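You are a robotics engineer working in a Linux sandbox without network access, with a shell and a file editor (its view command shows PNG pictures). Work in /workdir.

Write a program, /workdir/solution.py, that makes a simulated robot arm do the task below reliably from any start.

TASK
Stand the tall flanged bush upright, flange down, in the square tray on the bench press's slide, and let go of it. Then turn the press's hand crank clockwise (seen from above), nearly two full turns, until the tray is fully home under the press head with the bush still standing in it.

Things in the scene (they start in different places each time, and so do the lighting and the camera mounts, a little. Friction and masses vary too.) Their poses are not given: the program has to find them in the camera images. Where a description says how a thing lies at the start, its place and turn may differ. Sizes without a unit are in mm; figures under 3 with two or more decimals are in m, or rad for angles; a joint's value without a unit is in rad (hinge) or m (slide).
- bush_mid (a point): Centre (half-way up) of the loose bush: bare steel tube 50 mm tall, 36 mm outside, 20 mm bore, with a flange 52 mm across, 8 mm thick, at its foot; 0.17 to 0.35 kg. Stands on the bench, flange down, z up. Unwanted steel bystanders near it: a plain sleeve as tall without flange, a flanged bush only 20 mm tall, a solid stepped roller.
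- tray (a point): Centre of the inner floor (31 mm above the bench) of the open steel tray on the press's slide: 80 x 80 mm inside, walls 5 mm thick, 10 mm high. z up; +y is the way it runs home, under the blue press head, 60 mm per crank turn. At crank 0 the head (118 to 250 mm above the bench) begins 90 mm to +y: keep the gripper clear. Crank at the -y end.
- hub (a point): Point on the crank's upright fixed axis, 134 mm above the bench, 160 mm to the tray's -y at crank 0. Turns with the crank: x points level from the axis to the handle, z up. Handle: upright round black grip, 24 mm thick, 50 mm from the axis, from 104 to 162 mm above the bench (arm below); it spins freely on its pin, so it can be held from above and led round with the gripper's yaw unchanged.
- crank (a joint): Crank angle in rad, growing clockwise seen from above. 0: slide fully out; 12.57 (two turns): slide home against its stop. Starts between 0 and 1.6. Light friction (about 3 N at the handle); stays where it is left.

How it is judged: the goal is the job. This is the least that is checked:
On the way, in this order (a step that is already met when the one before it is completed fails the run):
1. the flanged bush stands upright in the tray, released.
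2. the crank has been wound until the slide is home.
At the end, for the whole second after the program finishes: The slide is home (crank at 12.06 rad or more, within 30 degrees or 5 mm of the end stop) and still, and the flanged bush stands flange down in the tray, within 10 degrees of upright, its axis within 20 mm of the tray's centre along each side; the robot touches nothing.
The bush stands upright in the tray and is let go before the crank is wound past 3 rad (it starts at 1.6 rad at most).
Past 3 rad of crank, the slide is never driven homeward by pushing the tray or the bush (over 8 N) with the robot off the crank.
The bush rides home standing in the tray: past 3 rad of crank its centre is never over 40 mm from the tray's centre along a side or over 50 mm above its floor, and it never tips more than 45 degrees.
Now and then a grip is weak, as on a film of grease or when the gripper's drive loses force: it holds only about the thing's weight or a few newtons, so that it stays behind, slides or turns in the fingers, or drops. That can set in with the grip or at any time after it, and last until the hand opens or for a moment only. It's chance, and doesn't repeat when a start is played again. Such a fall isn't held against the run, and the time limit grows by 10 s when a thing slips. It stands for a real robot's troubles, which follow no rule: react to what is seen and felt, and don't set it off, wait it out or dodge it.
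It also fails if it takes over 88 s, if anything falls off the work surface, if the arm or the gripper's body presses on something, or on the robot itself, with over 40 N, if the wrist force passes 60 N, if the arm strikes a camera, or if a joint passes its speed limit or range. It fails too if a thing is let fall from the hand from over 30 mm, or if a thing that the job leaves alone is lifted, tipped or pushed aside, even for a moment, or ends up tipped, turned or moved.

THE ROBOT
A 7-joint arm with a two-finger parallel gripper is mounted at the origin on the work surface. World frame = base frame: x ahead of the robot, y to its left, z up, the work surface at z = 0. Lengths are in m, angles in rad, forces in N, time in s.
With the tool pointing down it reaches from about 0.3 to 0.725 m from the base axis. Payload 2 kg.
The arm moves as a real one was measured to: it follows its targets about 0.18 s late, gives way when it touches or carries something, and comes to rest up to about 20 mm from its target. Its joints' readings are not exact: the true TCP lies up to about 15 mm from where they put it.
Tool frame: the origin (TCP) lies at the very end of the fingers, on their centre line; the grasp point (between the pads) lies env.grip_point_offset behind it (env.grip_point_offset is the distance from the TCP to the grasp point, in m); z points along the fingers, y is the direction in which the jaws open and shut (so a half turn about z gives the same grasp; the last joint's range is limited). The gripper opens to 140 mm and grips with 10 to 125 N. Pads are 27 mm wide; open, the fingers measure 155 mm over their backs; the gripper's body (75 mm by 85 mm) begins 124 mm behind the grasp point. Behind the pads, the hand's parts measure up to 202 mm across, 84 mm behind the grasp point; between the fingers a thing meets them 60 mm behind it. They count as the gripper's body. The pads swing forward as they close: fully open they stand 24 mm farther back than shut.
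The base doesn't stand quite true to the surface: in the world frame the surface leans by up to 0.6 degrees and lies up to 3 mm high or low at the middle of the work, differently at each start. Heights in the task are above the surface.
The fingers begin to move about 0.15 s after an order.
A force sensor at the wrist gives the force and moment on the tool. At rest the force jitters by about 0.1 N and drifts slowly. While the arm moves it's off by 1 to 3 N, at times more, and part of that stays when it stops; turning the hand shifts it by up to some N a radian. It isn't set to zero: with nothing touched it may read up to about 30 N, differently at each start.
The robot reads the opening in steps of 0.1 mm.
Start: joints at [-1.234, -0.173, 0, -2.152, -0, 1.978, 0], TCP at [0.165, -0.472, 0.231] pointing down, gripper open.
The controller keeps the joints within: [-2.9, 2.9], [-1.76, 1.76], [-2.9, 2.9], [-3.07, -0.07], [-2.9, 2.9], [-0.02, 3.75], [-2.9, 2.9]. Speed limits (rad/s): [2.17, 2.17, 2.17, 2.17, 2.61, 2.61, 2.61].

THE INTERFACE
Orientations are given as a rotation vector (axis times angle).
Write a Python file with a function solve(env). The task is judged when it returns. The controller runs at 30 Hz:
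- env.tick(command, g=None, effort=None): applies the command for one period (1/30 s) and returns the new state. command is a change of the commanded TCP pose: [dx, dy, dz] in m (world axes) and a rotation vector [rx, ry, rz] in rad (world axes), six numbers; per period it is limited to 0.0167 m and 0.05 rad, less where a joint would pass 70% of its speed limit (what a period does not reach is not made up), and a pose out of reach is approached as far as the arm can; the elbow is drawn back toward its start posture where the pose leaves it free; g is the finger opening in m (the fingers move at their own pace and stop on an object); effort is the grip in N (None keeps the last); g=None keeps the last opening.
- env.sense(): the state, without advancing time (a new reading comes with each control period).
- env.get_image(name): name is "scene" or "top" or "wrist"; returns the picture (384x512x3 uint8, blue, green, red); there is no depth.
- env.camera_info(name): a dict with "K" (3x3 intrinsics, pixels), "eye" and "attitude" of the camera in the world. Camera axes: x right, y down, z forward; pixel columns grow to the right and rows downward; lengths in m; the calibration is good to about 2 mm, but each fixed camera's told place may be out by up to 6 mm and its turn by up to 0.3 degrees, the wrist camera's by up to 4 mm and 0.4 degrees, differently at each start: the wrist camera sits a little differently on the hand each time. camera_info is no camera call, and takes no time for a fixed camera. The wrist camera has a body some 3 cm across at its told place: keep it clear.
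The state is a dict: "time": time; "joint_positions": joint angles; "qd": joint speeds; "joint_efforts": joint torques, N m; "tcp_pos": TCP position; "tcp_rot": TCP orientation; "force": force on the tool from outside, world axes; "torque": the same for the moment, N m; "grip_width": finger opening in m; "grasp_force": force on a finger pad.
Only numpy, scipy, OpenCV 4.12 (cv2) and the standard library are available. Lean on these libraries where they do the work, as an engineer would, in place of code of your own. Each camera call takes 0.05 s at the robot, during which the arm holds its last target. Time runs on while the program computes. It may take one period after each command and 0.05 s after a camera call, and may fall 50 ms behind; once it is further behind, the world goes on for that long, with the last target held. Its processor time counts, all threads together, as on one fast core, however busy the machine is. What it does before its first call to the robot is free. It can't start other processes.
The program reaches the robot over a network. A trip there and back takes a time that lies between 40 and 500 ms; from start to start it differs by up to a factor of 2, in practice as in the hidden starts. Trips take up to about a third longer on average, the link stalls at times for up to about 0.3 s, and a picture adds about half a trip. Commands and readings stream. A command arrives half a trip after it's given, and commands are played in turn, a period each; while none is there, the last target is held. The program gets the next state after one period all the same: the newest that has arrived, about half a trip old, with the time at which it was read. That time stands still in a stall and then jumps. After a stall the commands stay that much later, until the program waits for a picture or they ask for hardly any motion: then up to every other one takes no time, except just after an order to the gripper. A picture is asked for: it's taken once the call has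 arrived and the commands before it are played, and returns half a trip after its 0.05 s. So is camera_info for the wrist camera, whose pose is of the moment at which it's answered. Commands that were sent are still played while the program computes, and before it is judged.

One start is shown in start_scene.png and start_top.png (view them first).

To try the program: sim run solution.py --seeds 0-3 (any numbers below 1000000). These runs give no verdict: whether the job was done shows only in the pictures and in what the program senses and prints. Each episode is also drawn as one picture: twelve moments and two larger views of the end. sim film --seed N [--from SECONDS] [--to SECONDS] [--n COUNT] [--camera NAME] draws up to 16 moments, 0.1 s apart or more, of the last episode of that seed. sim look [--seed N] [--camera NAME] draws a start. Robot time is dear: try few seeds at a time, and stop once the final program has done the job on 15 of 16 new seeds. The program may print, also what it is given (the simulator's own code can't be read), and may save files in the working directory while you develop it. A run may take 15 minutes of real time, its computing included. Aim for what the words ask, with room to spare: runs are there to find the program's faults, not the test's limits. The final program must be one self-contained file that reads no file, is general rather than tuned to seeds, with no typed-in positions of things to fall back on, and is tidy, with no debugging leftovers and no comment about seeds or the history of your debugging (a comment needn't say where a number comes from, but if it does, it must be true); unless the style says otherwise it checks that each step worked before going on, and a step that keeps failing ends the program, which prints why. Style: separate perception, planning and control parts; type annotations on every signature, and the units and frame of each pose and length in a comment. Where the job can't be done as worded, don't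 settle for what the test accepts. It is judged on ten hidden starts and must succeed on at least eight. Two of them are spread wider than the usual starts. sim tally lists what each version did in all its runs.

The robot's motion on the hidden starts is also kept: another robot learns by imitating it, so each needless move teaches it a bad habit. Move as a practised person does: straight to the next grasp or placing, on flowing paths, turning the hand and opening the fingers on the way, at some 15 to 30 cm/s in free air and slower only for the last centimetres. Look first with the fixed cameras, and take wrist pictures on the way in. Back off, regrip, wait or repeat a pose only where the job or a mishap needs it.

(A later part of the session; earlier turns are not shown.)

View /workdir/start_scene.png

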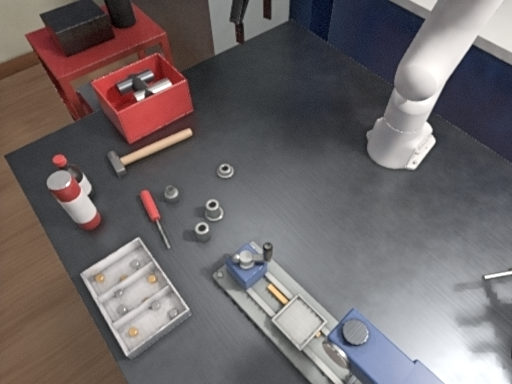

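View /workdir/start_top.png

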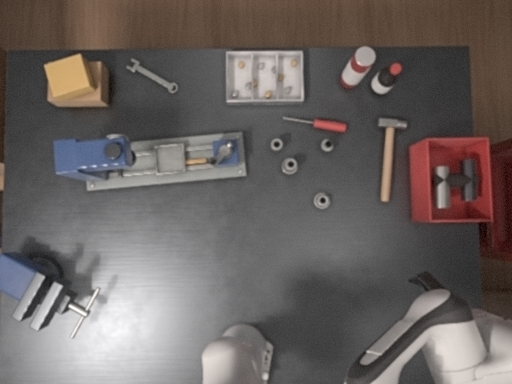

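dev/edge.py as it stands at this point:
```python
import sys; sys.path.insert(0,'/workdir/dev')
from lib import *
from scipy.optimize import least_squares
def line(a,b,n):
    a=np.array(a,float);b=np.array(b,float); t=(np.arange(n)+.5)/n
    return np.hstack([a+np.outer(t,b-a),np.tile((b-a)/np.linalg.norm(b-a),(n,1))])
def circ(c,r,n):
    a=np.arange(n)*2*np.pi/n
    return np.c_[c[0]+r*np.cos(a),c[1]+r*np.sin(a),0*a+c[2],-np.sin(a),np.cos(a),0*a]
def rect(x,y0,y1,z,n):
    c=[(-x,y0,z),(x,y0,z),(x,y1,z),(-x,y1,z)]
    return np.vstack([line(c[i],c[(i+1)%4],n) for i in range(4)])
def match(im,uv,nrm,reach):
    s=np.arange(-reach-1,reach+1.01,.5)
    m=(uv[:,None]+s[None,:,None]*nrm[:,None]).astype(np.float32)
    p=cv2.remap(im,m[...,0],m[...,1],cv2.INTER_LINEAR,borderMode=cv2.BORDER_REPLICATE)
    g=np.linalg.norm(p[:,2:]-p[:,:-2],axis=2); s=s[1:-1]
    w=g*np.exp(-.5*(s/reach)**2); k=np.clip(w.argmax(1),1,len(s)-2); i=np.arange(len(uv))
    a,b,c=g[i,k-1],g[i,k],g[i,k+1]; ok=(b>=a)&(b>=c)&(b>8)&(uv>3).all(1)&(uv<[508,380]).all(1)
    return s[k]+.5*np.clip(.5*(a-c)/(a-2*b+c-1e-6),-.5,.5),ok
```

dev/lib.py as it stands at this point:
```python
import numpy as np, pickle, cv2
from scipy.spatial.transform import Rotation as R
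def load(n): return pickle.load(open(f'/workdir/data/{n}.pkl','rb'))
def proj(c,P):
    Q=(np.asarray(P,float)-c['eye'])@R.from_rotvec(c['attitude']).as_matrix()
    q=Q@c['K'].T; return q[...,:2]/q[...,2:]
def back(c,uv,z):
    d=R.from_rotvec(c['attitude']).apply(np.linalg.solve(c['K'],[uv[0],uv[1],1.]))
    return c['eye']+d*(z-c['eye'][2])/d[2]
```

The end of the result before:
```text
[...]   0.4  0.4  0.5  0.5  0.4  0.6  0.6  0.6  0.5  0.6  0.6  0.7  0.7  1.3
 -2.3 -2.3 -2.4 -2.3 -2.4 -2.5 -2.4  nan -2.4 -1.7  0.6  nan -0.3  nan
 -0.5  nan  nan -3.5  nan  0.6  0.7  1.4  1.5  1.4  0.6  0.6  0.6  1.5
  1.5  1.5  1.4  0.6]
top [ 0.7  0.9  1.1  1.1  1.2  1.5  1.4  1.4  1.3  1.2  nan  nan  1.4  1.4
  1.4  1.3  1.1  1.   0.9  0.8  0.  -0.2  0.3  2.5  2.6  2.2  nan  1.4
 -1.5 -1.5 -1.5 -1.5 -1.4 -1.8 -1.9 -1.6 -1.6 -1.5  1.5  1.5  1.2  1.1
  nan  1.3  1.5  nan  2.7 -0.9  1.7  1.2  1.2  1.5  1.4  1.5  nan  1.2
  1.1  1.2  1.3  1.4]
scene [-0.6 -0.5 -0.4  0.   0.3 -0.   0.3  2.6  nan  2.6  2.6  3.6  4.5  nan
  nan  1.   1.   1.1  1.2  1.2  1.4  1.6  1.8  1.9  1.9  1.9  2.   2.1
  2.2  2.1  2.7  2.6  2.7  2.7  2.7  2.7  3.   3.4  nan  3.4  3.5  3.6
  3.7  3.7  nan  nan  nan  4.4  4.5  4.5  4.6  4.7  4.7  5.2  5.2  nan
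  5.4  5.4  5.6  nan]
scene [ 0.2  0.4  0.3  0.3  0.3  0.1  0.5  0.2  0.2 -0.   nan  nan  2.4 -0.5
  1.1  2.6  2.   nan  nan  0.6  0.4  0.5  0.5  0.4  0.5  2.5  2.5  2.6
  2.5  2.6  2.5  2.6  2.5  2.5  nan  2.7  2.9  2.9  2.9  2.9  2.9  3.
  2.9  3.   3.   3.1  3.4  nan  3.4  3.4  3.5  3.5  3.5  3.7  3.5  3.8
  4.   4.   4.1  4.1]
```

```bash
cd /workdir; cat > dev/bundle2.py <<'E'
import sys; sys.path.insert(0,'dev')
from edge import *
from scipy.sparse import lil_matrix
def coarse(im,c):
    f=cv2.GaussianBlur(im.astype(np.float32),(0,0),1); bl=(f[...,0]-f[...,2])/(f[...,0]+f[...,2]+20)
    m=cv2.morphologyEx((bl>.15).astype(np.uint8),cv2.MORPH_CLOSE,np.ones((11,11)))
    n,l,st,ce=cv2.connectedComponentsWithStats(m); best=[]
    for i in range(1,n):
        for j in range(1,n):
            if 200<st[i,4]<1200 and 1200<st[j,4]<6000:
                g=back(c,ce[i],.07);h=back(c,ce[j],.21); best.append((abs(np.linalg.norm((h-g)[:2])-.34),g,h,st[i,4],st[j,4]))
    e,g,h,a,b=min(best,key=lambda t:t[0]); print(round(e,3),a,b,len(best),g.round(3))
    return g[0],g[1],np.arctan2(*(h-g)[1::-1])-np.pi/2
D=dict(pw=70,p0=-54,p1=445,pz=11,boss=107,br=15,g=36,gz=75,hw=35,h0=250,h1=430,cw=41,c0=375,hz=250,hr=12,hh=160)
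def model(d,t,a,v):
    out=[line((s*d['pw'],d['p0'],d['pz']),(s*d['pw'],300,d['pz']),20) for s in (-1,1)]+[line((-d['pw'],d['p0'],d['pz']),(d['pw'],d['p0'],d['pz']),14),rect(d['g'],-d['g'],d['g'],d['gz'],8),circ((0,0,d['boss']),d['br'],16),rect(45,t-45,t+45,41,8),rect(40,t-40,t+40,41,8),circ((50*np.cos(a),50*np.sin(a),d['hh']),d['hr'],16)]
    if v!='w': out+=[line((s*d['hw'],d['h0'],d['hz']),(s*d['hw'],d['c0'],d['hz']),8) for s in (-1,1)]+[line((-d['hw'],d['h0'],d['hz']),(d['hw'],d['h0'],d['hz']),8),line((-d['cw'],d['h1'],d['hz']),(d['cw'],d['h1'],d['hz']),8)]+[line((s*d['cw'],d['c0'],d['hz']),(s*d['cw'],d['h1'],d['hz']),4) for s in (-1,1)]
    M=np.vstack(out); M[:,:3]/=1e3; return M
def place(M,p):
    r=R.from_rotvec([p[3],p[4],0])*R.from_rotvec([0,0,p[5]]); return r.apply(M[:,:3])+p[:3],r.apply(M[:,3:])
log,pics=load('id1'); views=[]; 
for i in range(16):
    d=load(f'g{i}'); x,y,th=coarse(*d['top'])
    for n in ('top','scene'):
        im=cv2.GaussianBlur(d[n][0].astype(np.float32),(0,0),.7); views.append([i,n[0],im,d[n][1],np.array([x,y,0,0,0,th])])
for k in (5,10,11,3,6,7): views.append([0,'w',cv2.GaussianBlur(pics[k][1].astype(np.float32),(0,0),.7),pics[k][2],np.array([.563,.092,.006,0,0,-.236])])
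# coarse t,a
S=[]
def strength(v,M):
    P,T=place(M,v[4]); uv=proj(v[3],P); t=proj(v[3],P+1e-3*T)-uv; n=t[:,::-1]*[1,-1]/np.linalg.norm(t,axis=1)[:,None]; return uv,n
def one(v,M,reaches):
    for reach in reaches:
        uv,n=strength(v,M); d,ok=match(v[2],uv,n,reach); tg=uv+n*d[:,None]; p0=v[4].copy()
        def f(x):
            p=p0.copy(); p[[0,1,5]]=x; return ((proj(v[3],place(M,p)[0])-tg)*n).sum(1)[ok]
        v[4][[0,1,5]]=least_squares(f,p0[[0,1,5]],loss='cauchy',f_scale=reach/4).x
for v in views:
    M=model(D,168,3,v[1]); keep=np.ones(len(M),bool); keep[102:182]=False
    one(v,M[keep],(6,4,3,2))
for i in range(16):
    vs=[v for v in views if v[0]==i]
    def sc(t,a,sl):
        s=0
        for v in vs:
            uv,n=strength(v,model(D,t,a,v[1])[sl]); m=np.stack([uv+n,uv-n]).astype(np.float32); p=cv2.remap(v[2],m[...,0],m[...,1],1); s+=np.sqrt(np.linalg.norm(p[0]-p[1],axis=1)).mean()
        return s
    ts=np.arange(152,185); A=np.arange(0,6.28,.05)
    S.append([ts[np.argmax([sc(t,0,slice(102,166)) for t in ts])],A[np.argmax([sc(168,a,slice(166,182)) for a in A])]])
S=np.array(S,float); n=len(D); names=list(D)
x=np.r_[list(D.values()),S.ravel(),np.concatenate([v[4] for v in views])]
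def un(x): return dict(zip(names,x)),x[n:n+32].reshape(16,2),x[n+32:].reshape(-1,6)
for reach in (3,2,2,1.5):
    d,S,Ps=un(x); obs=[]
    for v,p in zip(views,Ps):
        v[4]=p; uv,nr=strength(v,model(d,*S[v[0]],v[1])); dd,ok=match(v[2],uv,nr,reach); obs.append((uv+nr*dd[:,None],nr,ok))
    def f(x):
        d,S,Ps=un(x); r=[]
        for v,p,(tg,nr,ok) in zip(views,Ps,obs):
            r.append(np.r_[((proj(v[3],place(model(d,*S[v[0]],v[1]),p)[0])-tg)*nr).sum(1)[ok]/.4,p[2]/(.004 if v[1]!='w' else .012),p[3:5]/.005])
        return r
    r0=f(x); J=lil_matrix((sum(map(len,r0)),len(x)),dtype=int); o=0
    for j,(v,r) in enumerate(zip(views,r0)):
        J[o:o+len(r),:n]=1; J[o:o+len(r),n+2*v[0]:n+2*v[0]+2]=1; J[o:o+len(r),n+32+6*j:n+38+6*j]=1; o+=len(r)
    x=least_squares(lambda x:np.concatenate(f(x)),x,jac_sparsity=J,x_scale='jac',loss='cauchy',max_nfev=12).x
    print({k:round(float(v),1) for k,v in zip(names,x)})
d,S,Ps=un(x); print(np.c_[S,(S[:,0]-160)/60*2*np.pi,S[:,1]+(S[:,0]-160)/60*2*np.pi].round(2)); np.set_printoptions(suppress=True); print(Ps.round(4))
t=[]
for j in [0,1,6,7,8,9,20,21,32,33,34,37]:
    v=views[j]; v[4]=Ps[j]; uv,_=strength(v,model(d,*S[v[0]],v[1])); a=cv2.resize(v[2].astype(np.uint8),None,fx=3,fy=3,interpolation=2)
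    for u in uv: cv2.circle(a,tuple(((u+.5)*3-.5).round().astype(int).tolist()),1,(0,0,255),-1)
    c=np.clip(np.median(uv,0)*3-[300,260],0,[1536-600,1152-520]).astype(int); t.append(a[c[1]:c[1]+520,c[0]:c[0]+600])
cv2.imwrite('/tmp/a.png',np.vstack([np.hstack(t[i:i+3]) for i in range(0,12,3)]))
E
time python3 dev/bundle2.py
```

View /tmp/a.png

```text
0.075 230 1888 1 [0.279 0.643 0.07 ]
Traceback (most recent call last):
  File "/workdir/dev/bundle2.py", line 23, in <module>
    d=load(f'g{i}'); x,y,th=coarse(*d['top'])
                            ~~~~~~^^^^^^^^^^^
  File "/workdir/dev/bundle2.py", line 12, in coarse
    e,g,h,a,b=min(best,key=lambda t:t[0]); print(round(e,3),a,b,len(best),g.round(3))
              ~~~^^^^^^^^^^^^^^^^^^^^^^^^
ValueError: min() iterable argument is empty

real	0m0.379s
user	0m0.915s
sys	0m0.063s
```

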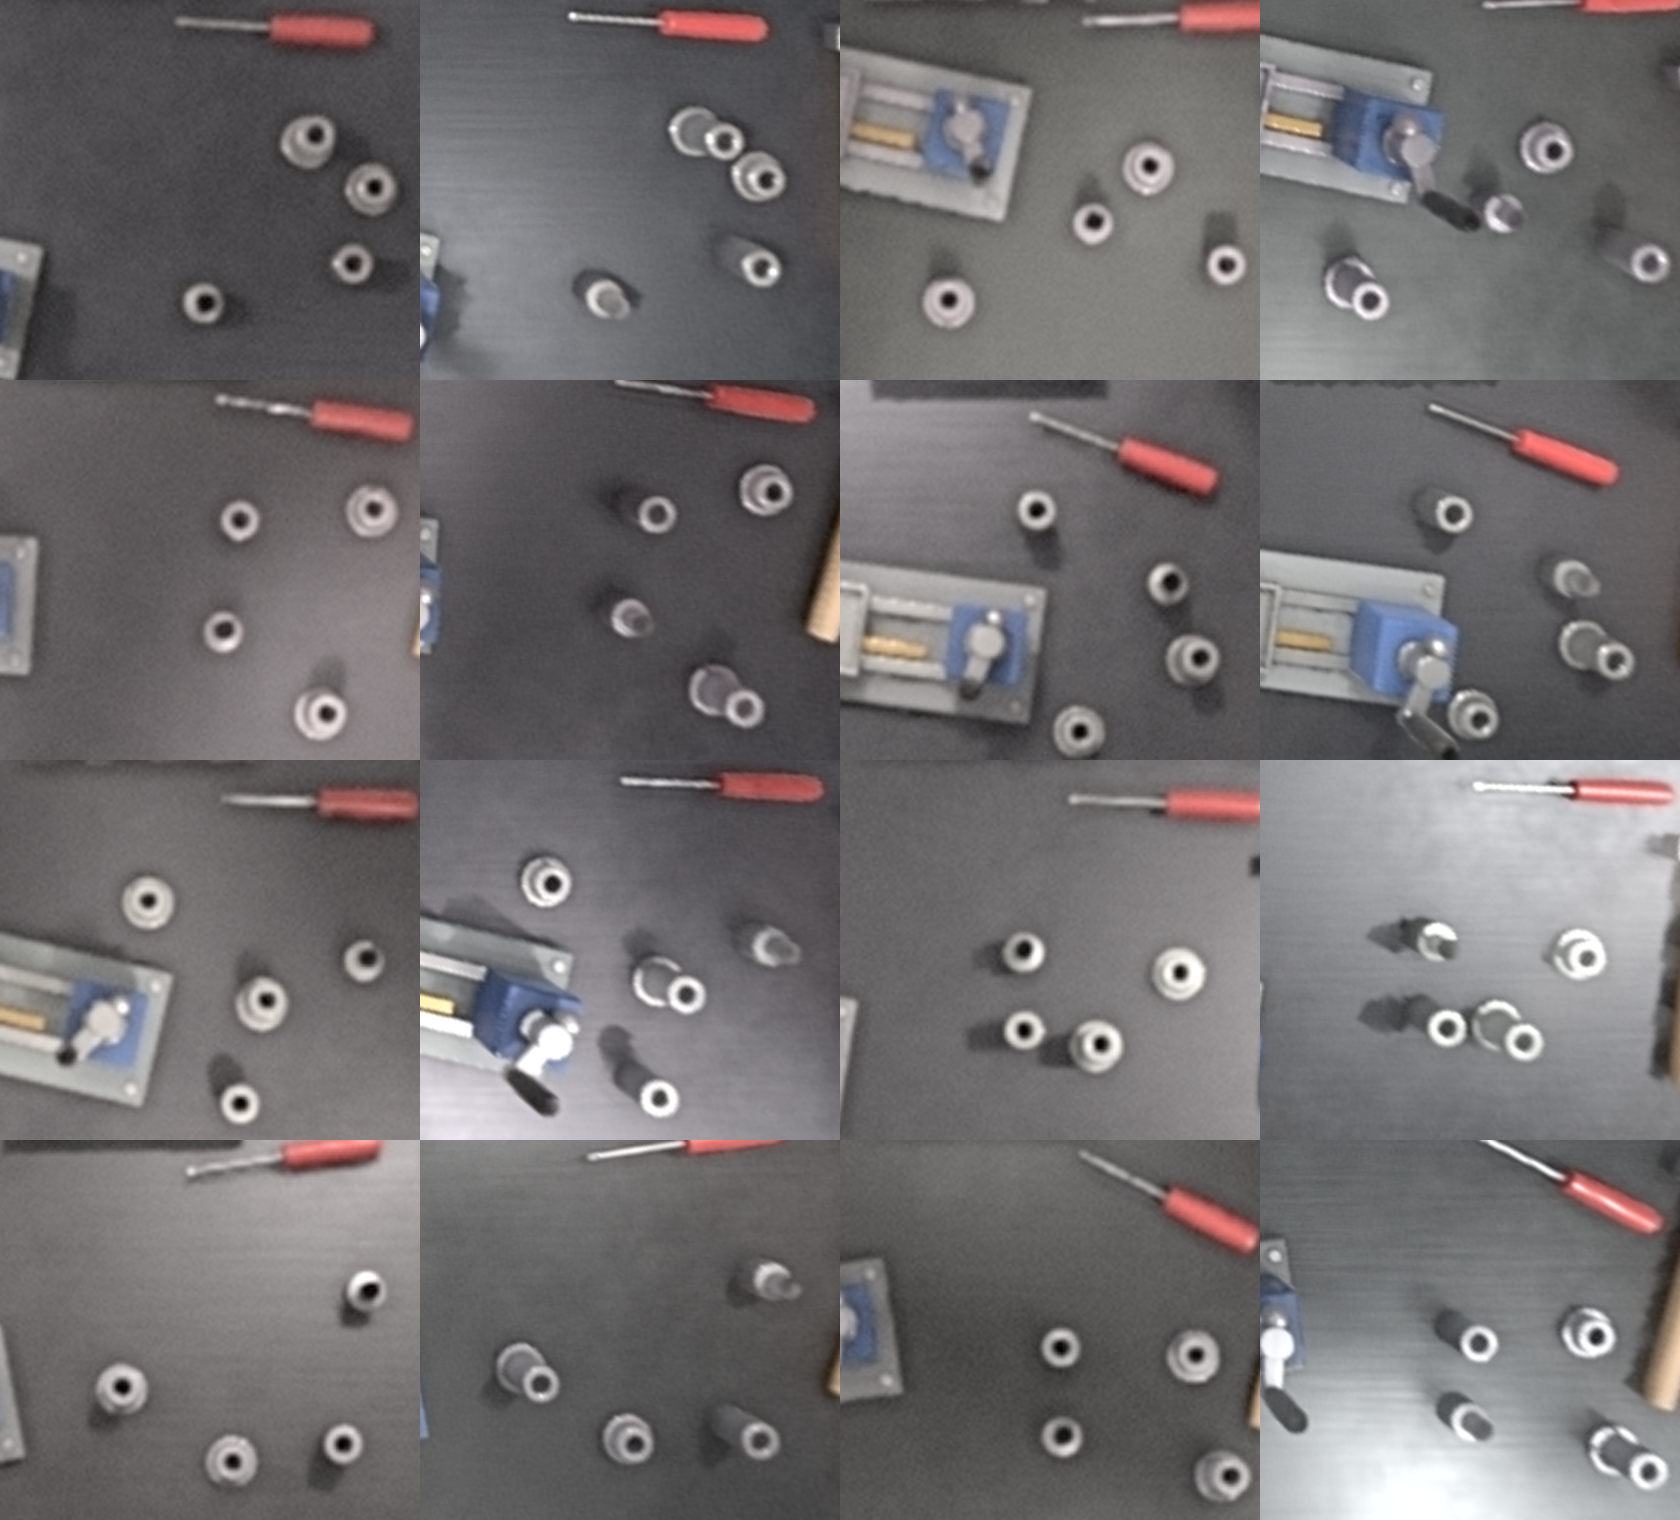

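```bash
cd /workdir; python3 - <<'E'
import sys; sys.path.insert(0,'dev')
from lib import *
t=[]
for i in range(16):
    f=cv2.GaussianBlur(load(f'g{i}')['top'][0].astype(np.float32),(0,0),1); bl=(f[...,0]-f[...,2])/(f[...,0]+f[...,2]+20)
    bl-=np.median(bl); print(i,np.round(np.percentile(bl[90:260,170:290],[50,99.5]),2))
    t.append(np.clip(128+bl*400,0,255).astype(np.uint8)[60:280,:400])
cv2.imwrite('/tmp/a.png',np.vstack([np.hstack(t[i:i+4]) for i in range(0,16,4)]))
E
```

View /tmp/a.png

```text
0 [0.   0.18]
1 [0.   0.15]
2 [0.   0.12]
3 [0.   0.15]
4 [0.   0.18]
5 [0.   0.17]
6 [0.   0.12]
7 [0.   0.15]
8 [0.   0.17]
9 [0.   0.15]
10 [0.   0.15]
11 [0.   0.15]
12 [0.   0.13]
13 [0.01 0.12]
14 [0.   0.16]
15 [0.   0.12]
```

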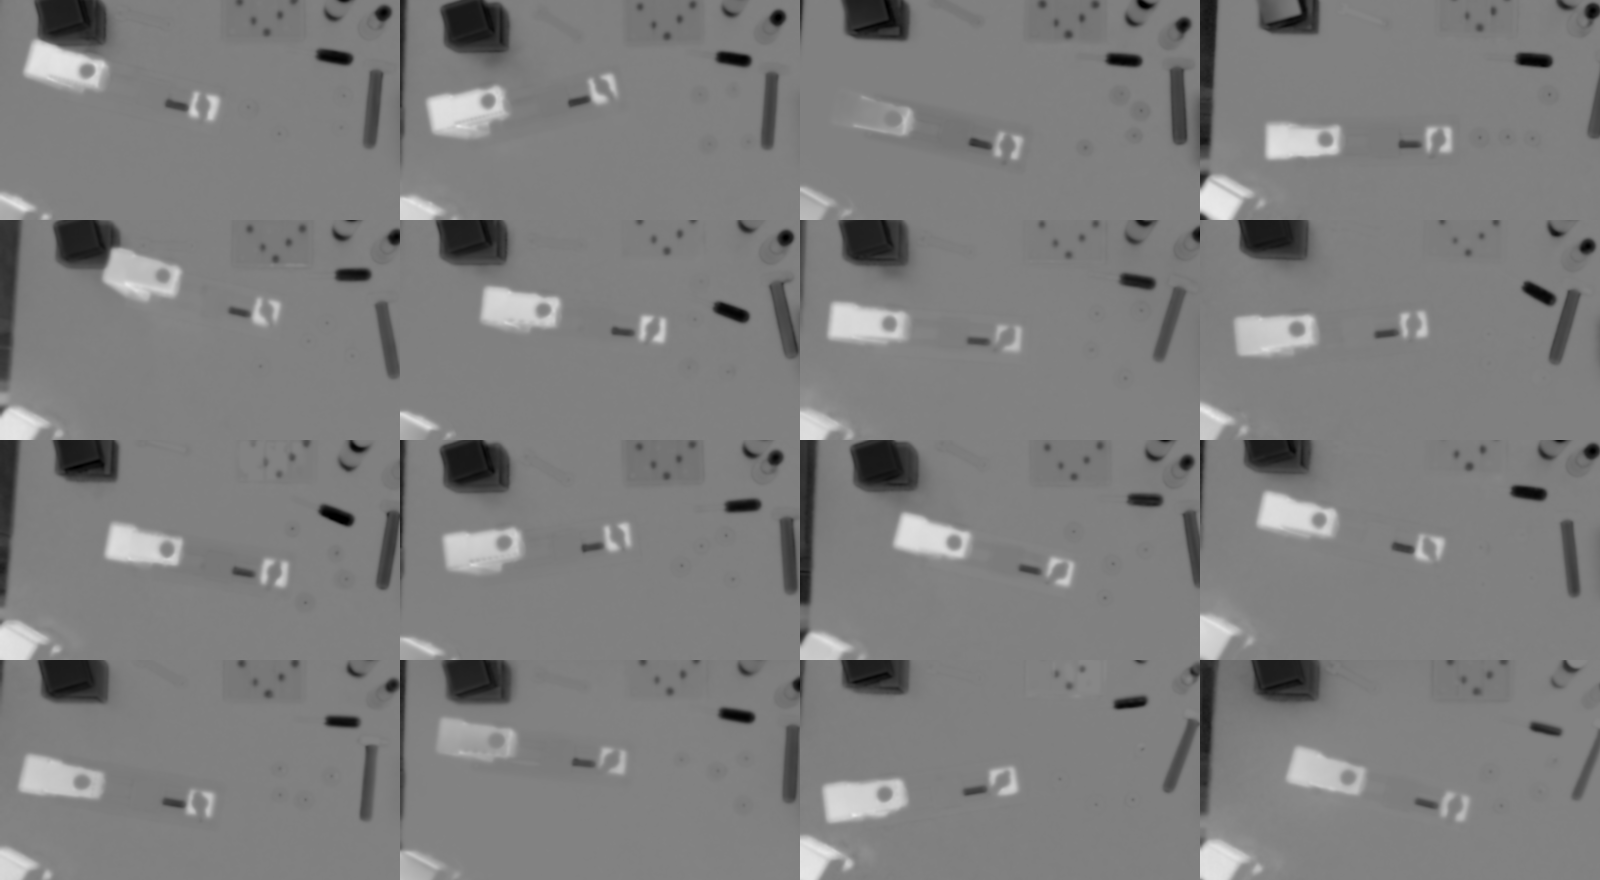

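```bash
cd /workdir; python3 - <<'E'
s=open('dev/bundle2.py').read()
a=s.index('def coarse'); b=s.index('D=dict')
s=s[:a]+'''def coarse(im,c):
    f=cv2.GaussianBlur(im.astype(np.float32),(0,0),1); bl=(f[...,0]-f[...,2])/(f[...,0]+f[...,2]+20); bl-=np.median(bl)
    def samp(P):
        uv=proj(c,P).astype(np.float32); return cv2.remap(bl,uv[...,0],uv[...,1],1)
    X,Y=np.meshgrid(np.arange(.2,.8,.003),np.arange(-.5,.5,.003),indexing='ij')
    m=np.clip(samp(np.dstack([X,Y,X*0+.07])),0,.15)
    r=np.hypot(*np.mgrid[-22:23,-22:23])*3; k=((r>22)&(r<40)).astype(np.float32); k/=k.sum(); o=((r>54)&(r<66)); k-=2*o/o.sum()
    sc=cv2.filter2D(m,-1,k); i=np.unravel_index(sc.argmax(),sc.shape); g=np.array([X[i],Y[i],0])
    H=np.array([(x,y,.25) for x in (-.03,0,.03) for y in np.arange(.26,.42,.02)]); A=np.radians(np.arange(-180,180))
    s=samp(np.array([R.from_euler('z',a).apply(H)+g for a in A])).mean(1); print(g,sc.max(),s.max(),A[s.argmax()])
    return g[0],g[1],A[s.argmax()]
'''+s[b:]
open('dev/bundle2.py','w').write(s)
E
time python3 dev/bundle2.py
```

View /tmp/a.png

```text
[0.557 0.097 0.   ] 0.096635826 0.19528966 -0.24434609527920614
[0.611 0.115 0.   ] 0.09590562 0.19306739 0.2617993877991494
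[0.44  0.088 0.   ] 0.0761331 0.038754847 -0.19198621771937624
[0.434 0.022 0.   ] 0.103430204 0.17743039 0.06981317007977318
[ 0.605 -0.065  0.   ] 0.09393968 0.156533 -0.17453292519943295
[ 0.536 -0.044  0.   ] 0.103140496 0.17498104 -0.08726646259971647
[0.524 0.082 0.   ] 0.06777674 0.18145777 -0.05235987755982989
[0.554 0.064 0.   ] 0.096110165 0.16698481 0.17453292519943295
[ 0.473 -0.086  0.   ] 0.10062116 0.17153777 -0.12217304763960307
[0.596 0.064 0.   ] 0.095694445 0.15953349 0.17453292519943295
[ 0.479 -0.047  0.   ] 0.0881331 0.19351558 -0.20943951023931956
[0.524 0.022 0.   ] 0.100258246 0.1866213 -0.17453292519943295
[0.443 0.112 0.   ] 0.08727156 0.15369664 -0.15707963267948966
[0.572 0.085 0.   ] 0.072460495 0.08857734 -0.08726646259971647
[0.485 0.103 0.   ] 0.10046379 0.18266284 0.20943951023931956
[ 0.425 -0.029  0.   ] 0.069980085 0.15361494 -0.20943951023931956
{'pw': 70.0, 'p0': -54.0, 'p1': 445.0, 'pz': 11.0, 'boss': 107.0, 'br': 15.0, 'g': 36.0, 'gz': 75.0, 'hw': 35.0, 'h0': 250.0, 'h1': 430.0, 'cw': 41.0, 'c0': 375.0, 'hz': 250.0, 'hr': 12.0, 'hh': 160.0}
{'pw': 70.0, 'p0': -54.0, 'p1': 445.0, 'pz': 11.0, 'boss': 107.0, 'br': 15.0, 'g': 36.0, 'gz': 75.0, 'hw': 35.0, 'h0': 250.0, 'h1': 430.0, 'cw': 41.0, 'c0': 375.0, 'hz': 250.0, 'hr': 12.0, 'hh': 160.0}
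{'pw': 70.0, 'p0': -54.0, 'p1': 445.0, 'pz': 11.0, 'boss': 107.0, 'br': 15.0, 'g': 36.0, 'gz': 75.0, 'hw': 35.0, 'h0': 250.0, 'h1': 430.0, 'cw': 41.0, 'c0': 375.0, 'hz': 250.0, 'hr': 12.0, 'hh': 160.0}
{'pw': 70.0, 'p0': -54.0, 'p1': 445.0, 'pz': 11.0, 'boss': 107.0, 'br': 15.0, 'g': 36.0, 'gz': 75.0, 'hw': 35.0, 'h0': 250.0, 'h1': 430.0, 'cw': 41.0, 'c0': 375.0, 'hz': 250.0, 'hr': 12.0, 'hh': 160.0}
[[163.     1.95   0.31   2.26]
 [153.     3.75  -0.73   3.02]
 [165.     3.3    0.52   3.82]
 [170.     2.85   1.05   3.9 ]
 [162.     3.65   0.21   3.86]
 [169.     2.85   0.94   3.79]
 [172.     0.6    1.26   1.86]
 [167.     2.9    0.73   3.63]
 [169.     2.95   0.94   3.89]
 [165.     3.4    0.52   3.92]
 [170.     2.5    1.05   3.55]
 [162.     3.75   0.21   3.96]
 [163.     3.45   0.31   3.76]
 [172.     2.65   1.26   3.91]
 [176.     2.3    1.68   3.98]
 [167.     1.5    0.73   2.23]]
[[ 0.5566  0.0961  0.      0.      0.     -0.2395]
 [ 0.5435  0.0933  0.      0.      0.     -0.2415]
 [ 0.6114  0.1154  0.      0.      0.      0.2327]
 [ 0.6162  0.1186  0.      0.      0.      0.225 ]
 [ 0.4382  0.086   0.      0.      0.     -0.2088]
 [ 0.431   0.0932  0.      0.      0.     -0.2286]
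 [ 0.4349  0.0201  0.      0.      0.      0.0439]
 [ 0.4367  0.0269  0.      0.      0.      0.0443]
 [ 0.6039 -0.0662  0.      0.      0.     -0.2124]
 [ 0.6045 -0.065   0.      0.      0.     -0.2148]
 [ 0.535  -0.0448  0.      0.      0.     -0.1074]
 [ 0.5366 -0.0436  0.      0.      0.     -0.1217]
 [ 0.5214  0.0825  0.      0.      0.     -0.046 ]
 [ 0.5251  0.0892  0.      0.      0.     -0.0621]
 [ 0.5528  0.061   0.      0.      0.      0.1438]
 [ 0.5561  0.0669  0.      0.      0.      0.1407]
 [ 0.4743 -0.0858  0.      0.      0.     -0.1351]
 [ 0.4709 -0.0807  0.      0.      0.     -0.1561]
 [ 0.5969  0.063   0.      0.      0.      0.1419]
 [ 0.5866  0.0669  0.      0.      0.      0.1371]
 [ 0.475  -0.046   0.      0.      0.     -0.2332]
 [ 0.4807 -0.0421  0.      0.      0.     -0.2479]
 [ 0.5215  0.0221  0.      0.      0.     -0.1769]
 [ 0.5221  0.027   0.      0.      0.     -0.1897]
 [ 0.4437  0.1114  0.      0.      0.     -0.1601]
 [ 0.4448  0.1104  0.      0.      0.     -0.182 ]
 [ 0.5703  0.0858  0.      0.      0.     -0.1152]
 [ 0.5617  0.0863  0.      0.      0.     -0.1434]
 [ 0.4834  0.1038  0.      0.      0.      0.185 ]
 [ 0.4864  0.1037  0.      0.      0.      0.1807]
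 [ 0.4229 -0.0277  0.      0.      0.     -0.2288]
 [ 0.4246 -0.0262  0.      0.      0.     -0.2264]
 [ 0.5617  0.0916  0.006   0.      0.     -0.2354]
 [ 0.5639  0.0894  0.006   0.      0.     -0.2397]
 [ 0.5639  0.091   0.006   0.      0.     -0.2358]
 [ 0.5618  0.0902  0.006   0.      0.     -0.2342]
 [ 0.5632  0.0936  0.006   0.      0.     -0.2497]
 [ 0.5611  0.091   0.006   0.      0.     -0.2414]]

real	0m5.970s
user	0m6.456s
sys	0m0.164s
```

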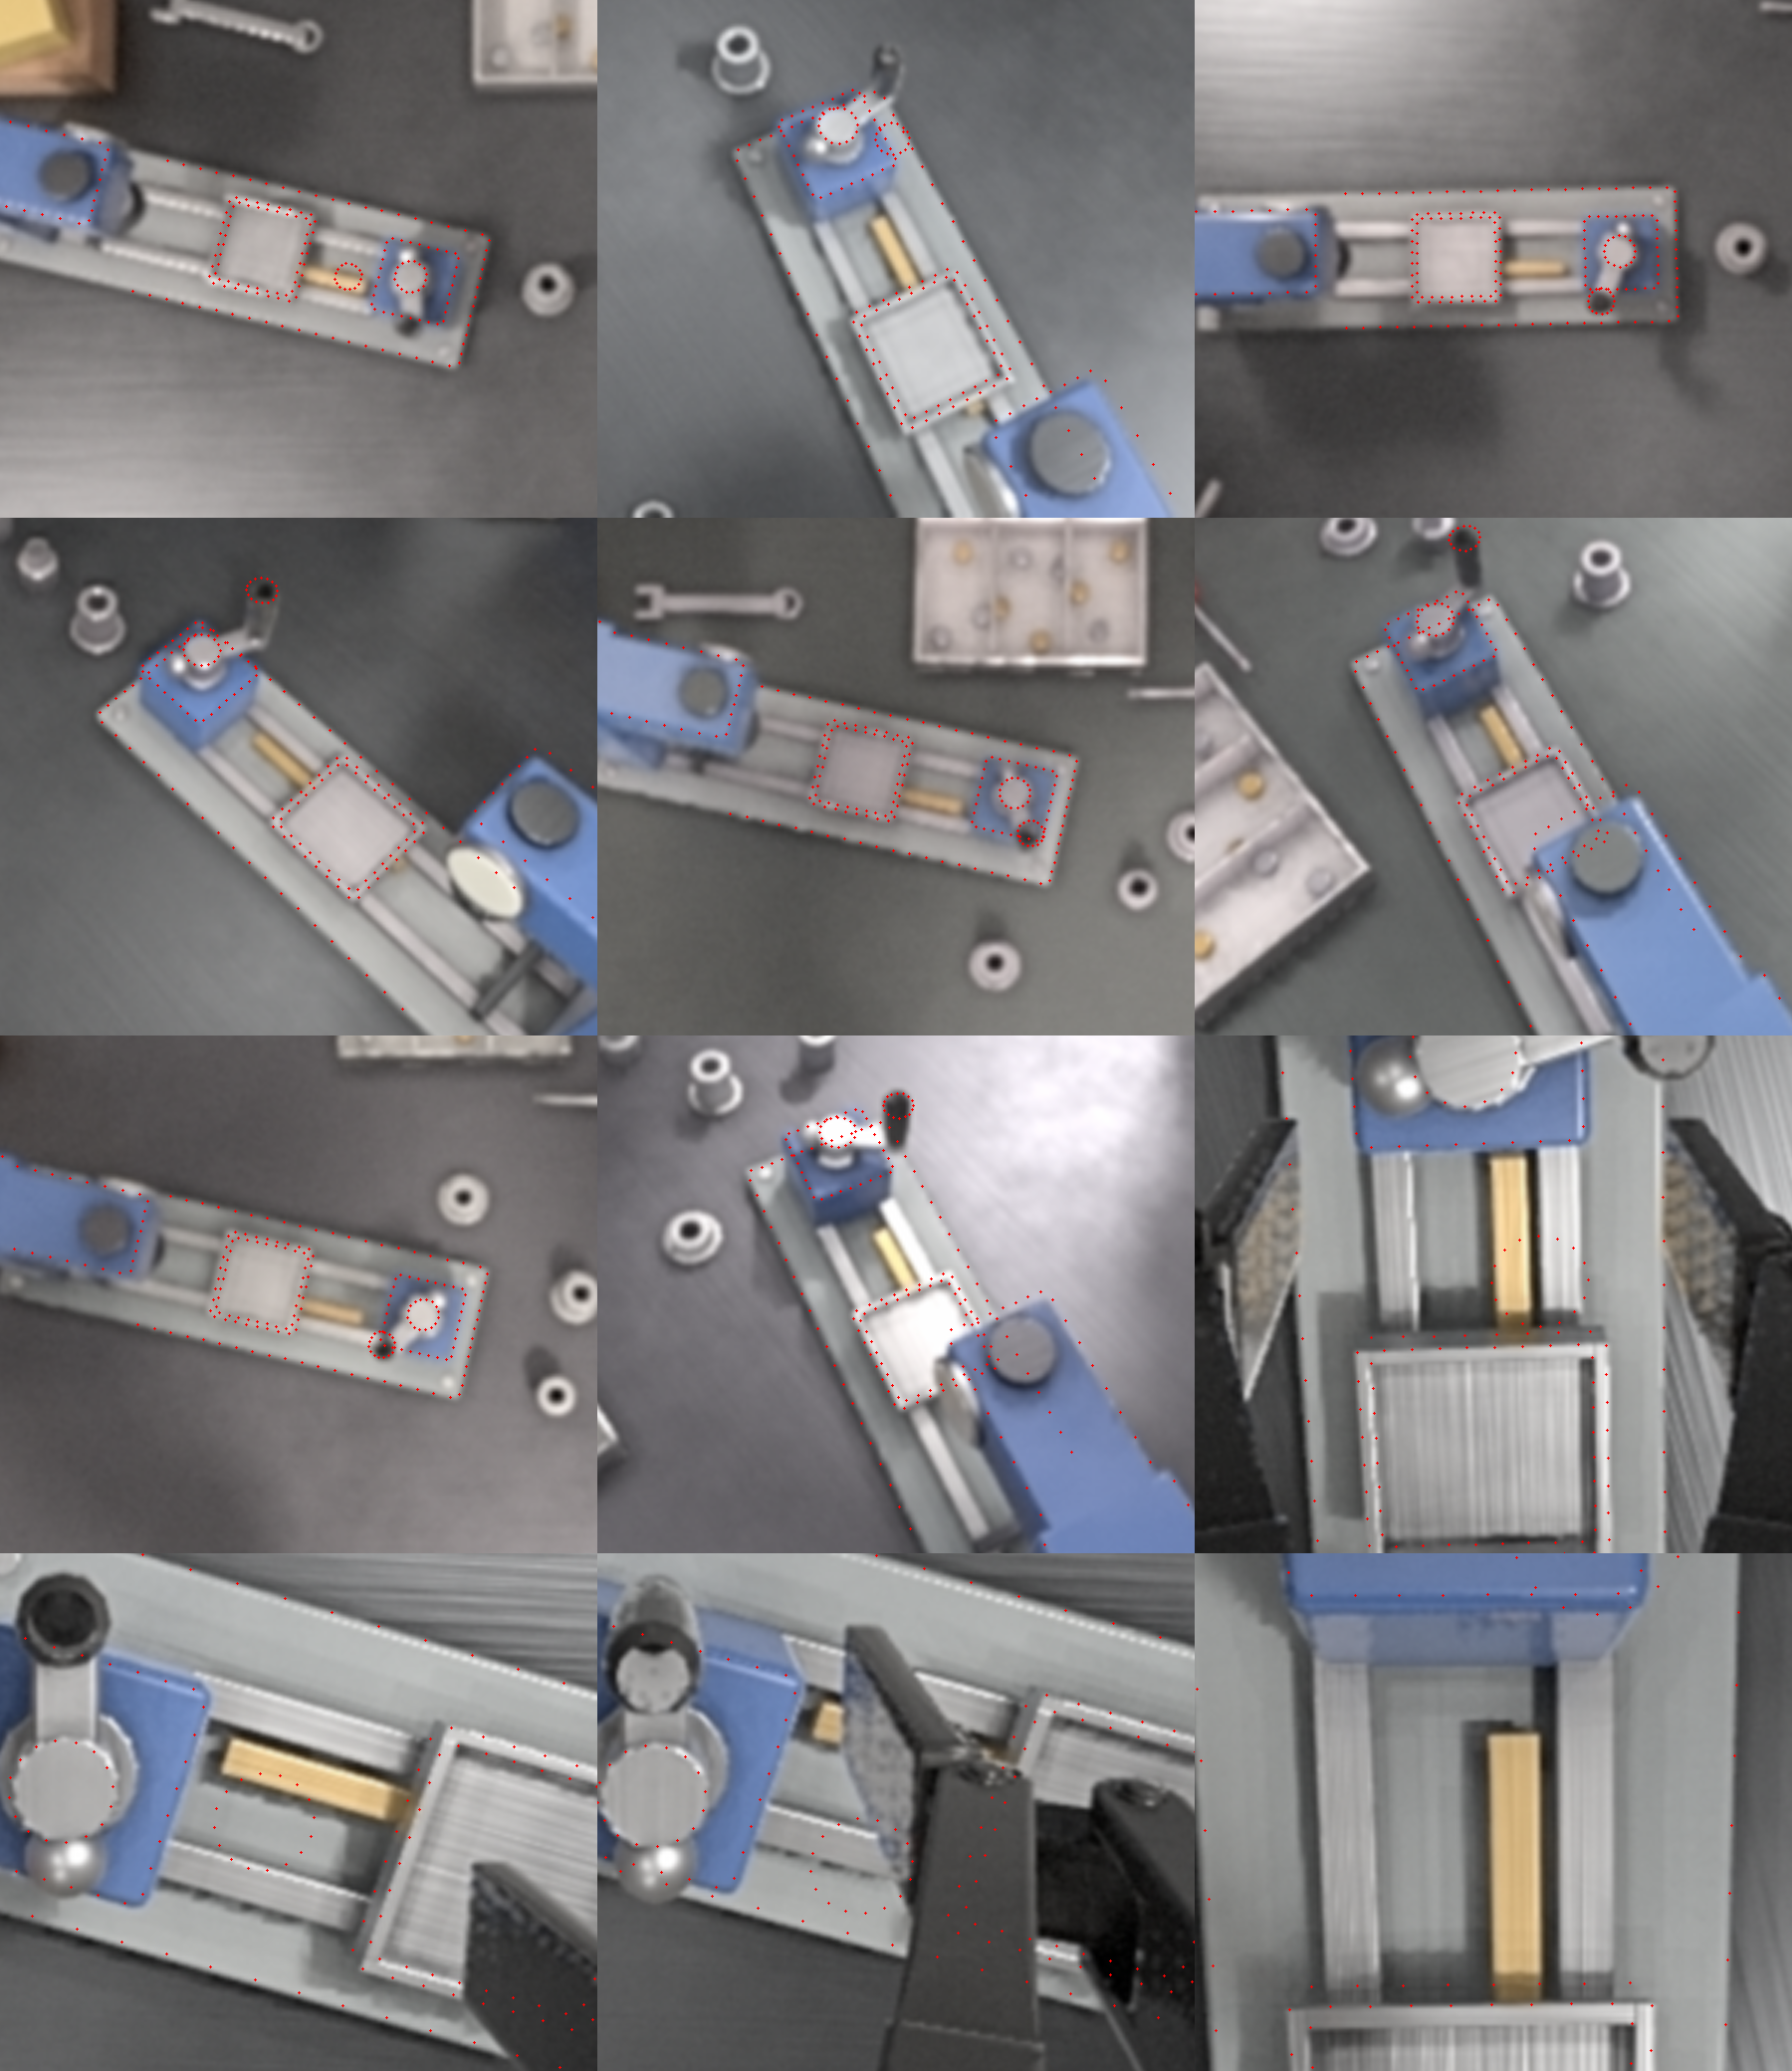

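```bash
cd /workdir; python3 - <<'E'
s=open('dev/bundle2.py').read()
s=s.replace("A=np.arange(0,6.28,.05)","A=np.arange(2.2,4.1,.05)").replace("ts=np.arange(152,185)","ts=np.arange(159,179)")
a=s.index("    x=least_squares(lambda x:np.conc"); b=s.index("    print({k")
s=s[:a]+'''    from scipy.optimize._numdiff import approx_derivative
    F=lambda x:np.concatenate(f(x))
    for it in range(8):
        r=F(x); Jd=approx_derivative(F,x,method='2-point',abs_step=1e-6,sparsity=J).toarray(); w=1/(1+(r/1.5)**2)
        H=Jd.T@(Jd*w[:,None]); x=x-np.linalg.solve(H+np.diag(np.diag(H)*1e-6+1e-3),Jd.T@(w*r))
'''+s[b:]
s=s.replace("for reach in (3,2,2,1.5)","for reach in (3,3,2,2,1.5)").replace("; print(g,sc.max(),s.max(),A[s.argmax()])","")
open('dev/bundle2.py','w').write(s)
E
time python3 dev/bundle2.py
```

View /tmp/a.png

```text
{'pw': 69.8, 'p0': -54.6, 'p1': 445.0, 'pz': 13.6, 'boss': 107.6, 'br': 15.4, 'g': 35.9, 'gz': 77.5, 'hw': 35.1, 'h0': 249.9, 'h1': 429.2, 'cw': 43.2, 'c0': 349.5, 'hz': 240.7, 'hr': 10.7, 'hh': 158.7}
{'pw': 69.7, 'p0': -54.7, 'p1': 445.0, 'pz': 13.5, 'boss': 107.6, 'br': 15.4, 'g': 35.9, 'gz': 77.5, 'hw': 35.2, 'h0': 249.8, 'h1': 429.8, 'cw': 43.5, 'c0': 378.0, 'hz': 236.9, 'hr': 10.3, 'hh': 157.0}
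{'pw': 69.8, 'p0': -54.7, 'p1': 445.0, 'pz': 12.9, 'boss': 107.4, 'br': 15.4, 'g': 35.9, 'gz': 77.1, 'hw': 35.2, 'h0': 249.9, 'h1': 430.3, 'cw': 43.6, 'c0': 462.0, 'hz': 236.3, 'hr': 10.4, 'hh': 156.1}
{'pw': 69.8, 'p0': -54.7, 'p1': 445.0, 'pz': 12.8, 'boss': 107.5, 'br': 15.4, 'g': 35.9, 'gz': 76.8, 'hw': 35.2, 'h0': 249.8, 'h1': 430.2, 'cw': 41.1, 'c0': 470.8, 'hz': 236.4, 'hr': 10.5, 'hh': 155.5}
{'pw': 69.8, 'p0': -54.7, 'p1': 445.0, 'pz': 12.3, 'boss': 107.1, 'br': 15.4, 'g': 35.9, 'gz': 76.5, 'hw': 35.1, 'h0': 249.9, 'h1': 430.4, 'cw': 40.2, 'c0': 496.9, 'hz': 236.1, 'hr': 10.6, 'hh': 155.1}
[[ 1.6025e+02  3.4500e+00  3.0000e-02  3.4700e+00]
 [ 1.5691e+02  3.7900e+00 -3.2000e-01  3.4600e+00]
 [ 1.6500e+02  3.3200e+00  5.2000e-01  3.8400e+00]
 [ 1.6839e+02  2.8500e+00  8.8000e-01  3.7300e+00]
 [ 1.6150e+02  3.6300e+00  1.6000e-01  3.7800e+00]
 [ 1.6936e+02  2.8600e+00  9.8000e-01  3.8400e+00]
 [ 1.7227e+02  2.5500e+00  1.2900e+00  3.8300e+00]
 [ 1.6809e+02  2.9500e+00  8.5000e-01  3.8000e+00]
 [ 1.6842e+02  2.9700e+00  8.8000e-01  3.8500e+00]
 [ 1.6414e+02  3.4500e+00  4.3000e-01  3.8800e+00]
 [ 1.7122e+02  2.6000e+00  1.1800e+00  3.7700e+00]
 [ 1.6118e+02  3.7100e+00  1.2000e-01  3.8300e+00]
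 [ 1.6390e+02  3.5000e+00  4.1000e-01  3.9100e+00]
 [ 1.7197e+02  2.6800e+00  1.2500e+00  3.9300e+00]
 [ 1.7443e+02  2.3100e+00  1.5100e+00  3.8200e+00]
 [ 1.6764e+02  3.0800e+00  8.0000e-01  3.8800e+00]]
[[ 0.5545  0.0956  0.0134  0.0024  0.0017 -0.244 ]
 [ 0.5444  0.0947  0.0035  0.0037  0.0127 -0.2444]
 [ 0.6097  0.1149  0.0045  0.0028  0.0016  0.224 ]
 [ 0.6152  0.1189 -0.0037 -0.0008  0.0035  0.2226]
 [ 0.4378  0.0864  0.0126  0.0007  0.0005 -0.209 ]
 [ 0.4311  0.0927 -0.0023  0.0035  0.0007 -0.2023]
 [ 0.4345  0.0213  0.0056 -0.0035 -0.0075  0.0418]
 [ 0.4389  0.0294  0.0042  0.0085  0.0019  0.0404]
 [ 0.6033 -0.0653  0.0032 -0.0006  0.0052 -0.2125]
 [ 0.6059 -0.0631  0.0047 -0.009   0.0103 -0.2039]
 [ 0.5346 -0.0435  0.0028  0.0037 -0.0013 -0.1107]
 [ 0.5371 -0.0438  0.0004  0.0007  0.0009 -0.1074]
 [ 0.5198  0.0835  0.0107  0.0017  0.0086 -0.0571]
 [ 0.5261  0.0889  0.0031 -0.0005  0.005  -0.061 ]
 [ 0.5515  0.0631  0.0064 -0.0006  0.008   0.1431]
 [ 0.5572  0.0653  0.0006 -0.0103  0.0007  0.1445]
 [ 0.4737 -0.0846  0.006  -0.0026 -0.006  -0.137 ]
 [ 0.4724 -0.0792  0.0025  0.0105  0.007  -0.1368]
 [ 0.5952  0.0629  0.006  -0.0105 -0.0001  0.1345]
 [ 0.5859  0.0668 -0.0024  0.0007  0.0116  0.1356]
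 [ 0.4751 -0.0449  0.005   0.001   0.0021 -0.2315]
 [ 0.48   -0.0468 -0.004  -0.0118  0.0015 -0.2302]
 [ 0.521   0.0231  0.0054  0.0147  0.007  -0.1775]
 [ 0.5236  0.0278  0.002   0.0003  0.0018 -0.1768]
 [ 0.4431  0.1099  0.0089 -0.0206  0.0015 -0.1623]
 [ 0.4453  0.1088 -0.0013 -0.0045 -0.0055 -0.1633]
 [ 0.5687  0.0856  0.0075 -0.0164  0.0058 -0.1245]
 [ 0.5628  0.0859  0.001   0.0014  0.008  -0.1221]
 [ 0.4825  0.1037  0.0071 -0.0028  0.0019  0.1847]
 [ 0.4875  0.1055  0.0021  0.0018  0.0014  0.1821]
 [ 0.4227 -0.0267  0.0023  0.0062  0.0051 -0.2282]
 [ 0.4226 -0.028  -0.0053  0.0082  0.0032 -0.2298]
 [ 0.5622  0.0918  0.0109 -0.0012 -0.0163 -0.2352]
 [ 0.5644  0.0903  0.0101 -0.006  -0.023  -0.2371]
 [ 0.5638  0.0917  0.0112 -0.0045 -0.0209 -0.2368]
 [ 0.562   0.0898  0.0076 -0.0066 -0.0084 -0.2336]
 [ 0.5656  0.0973  0.0092  0.0102 -0.0364 -0.2416]
 [ 0.563   0.0933  0.0102  0.0035 -0.032  -0.2375]]

real	0m18.059s
user	0m31.365s
sys	0m0.170s
```

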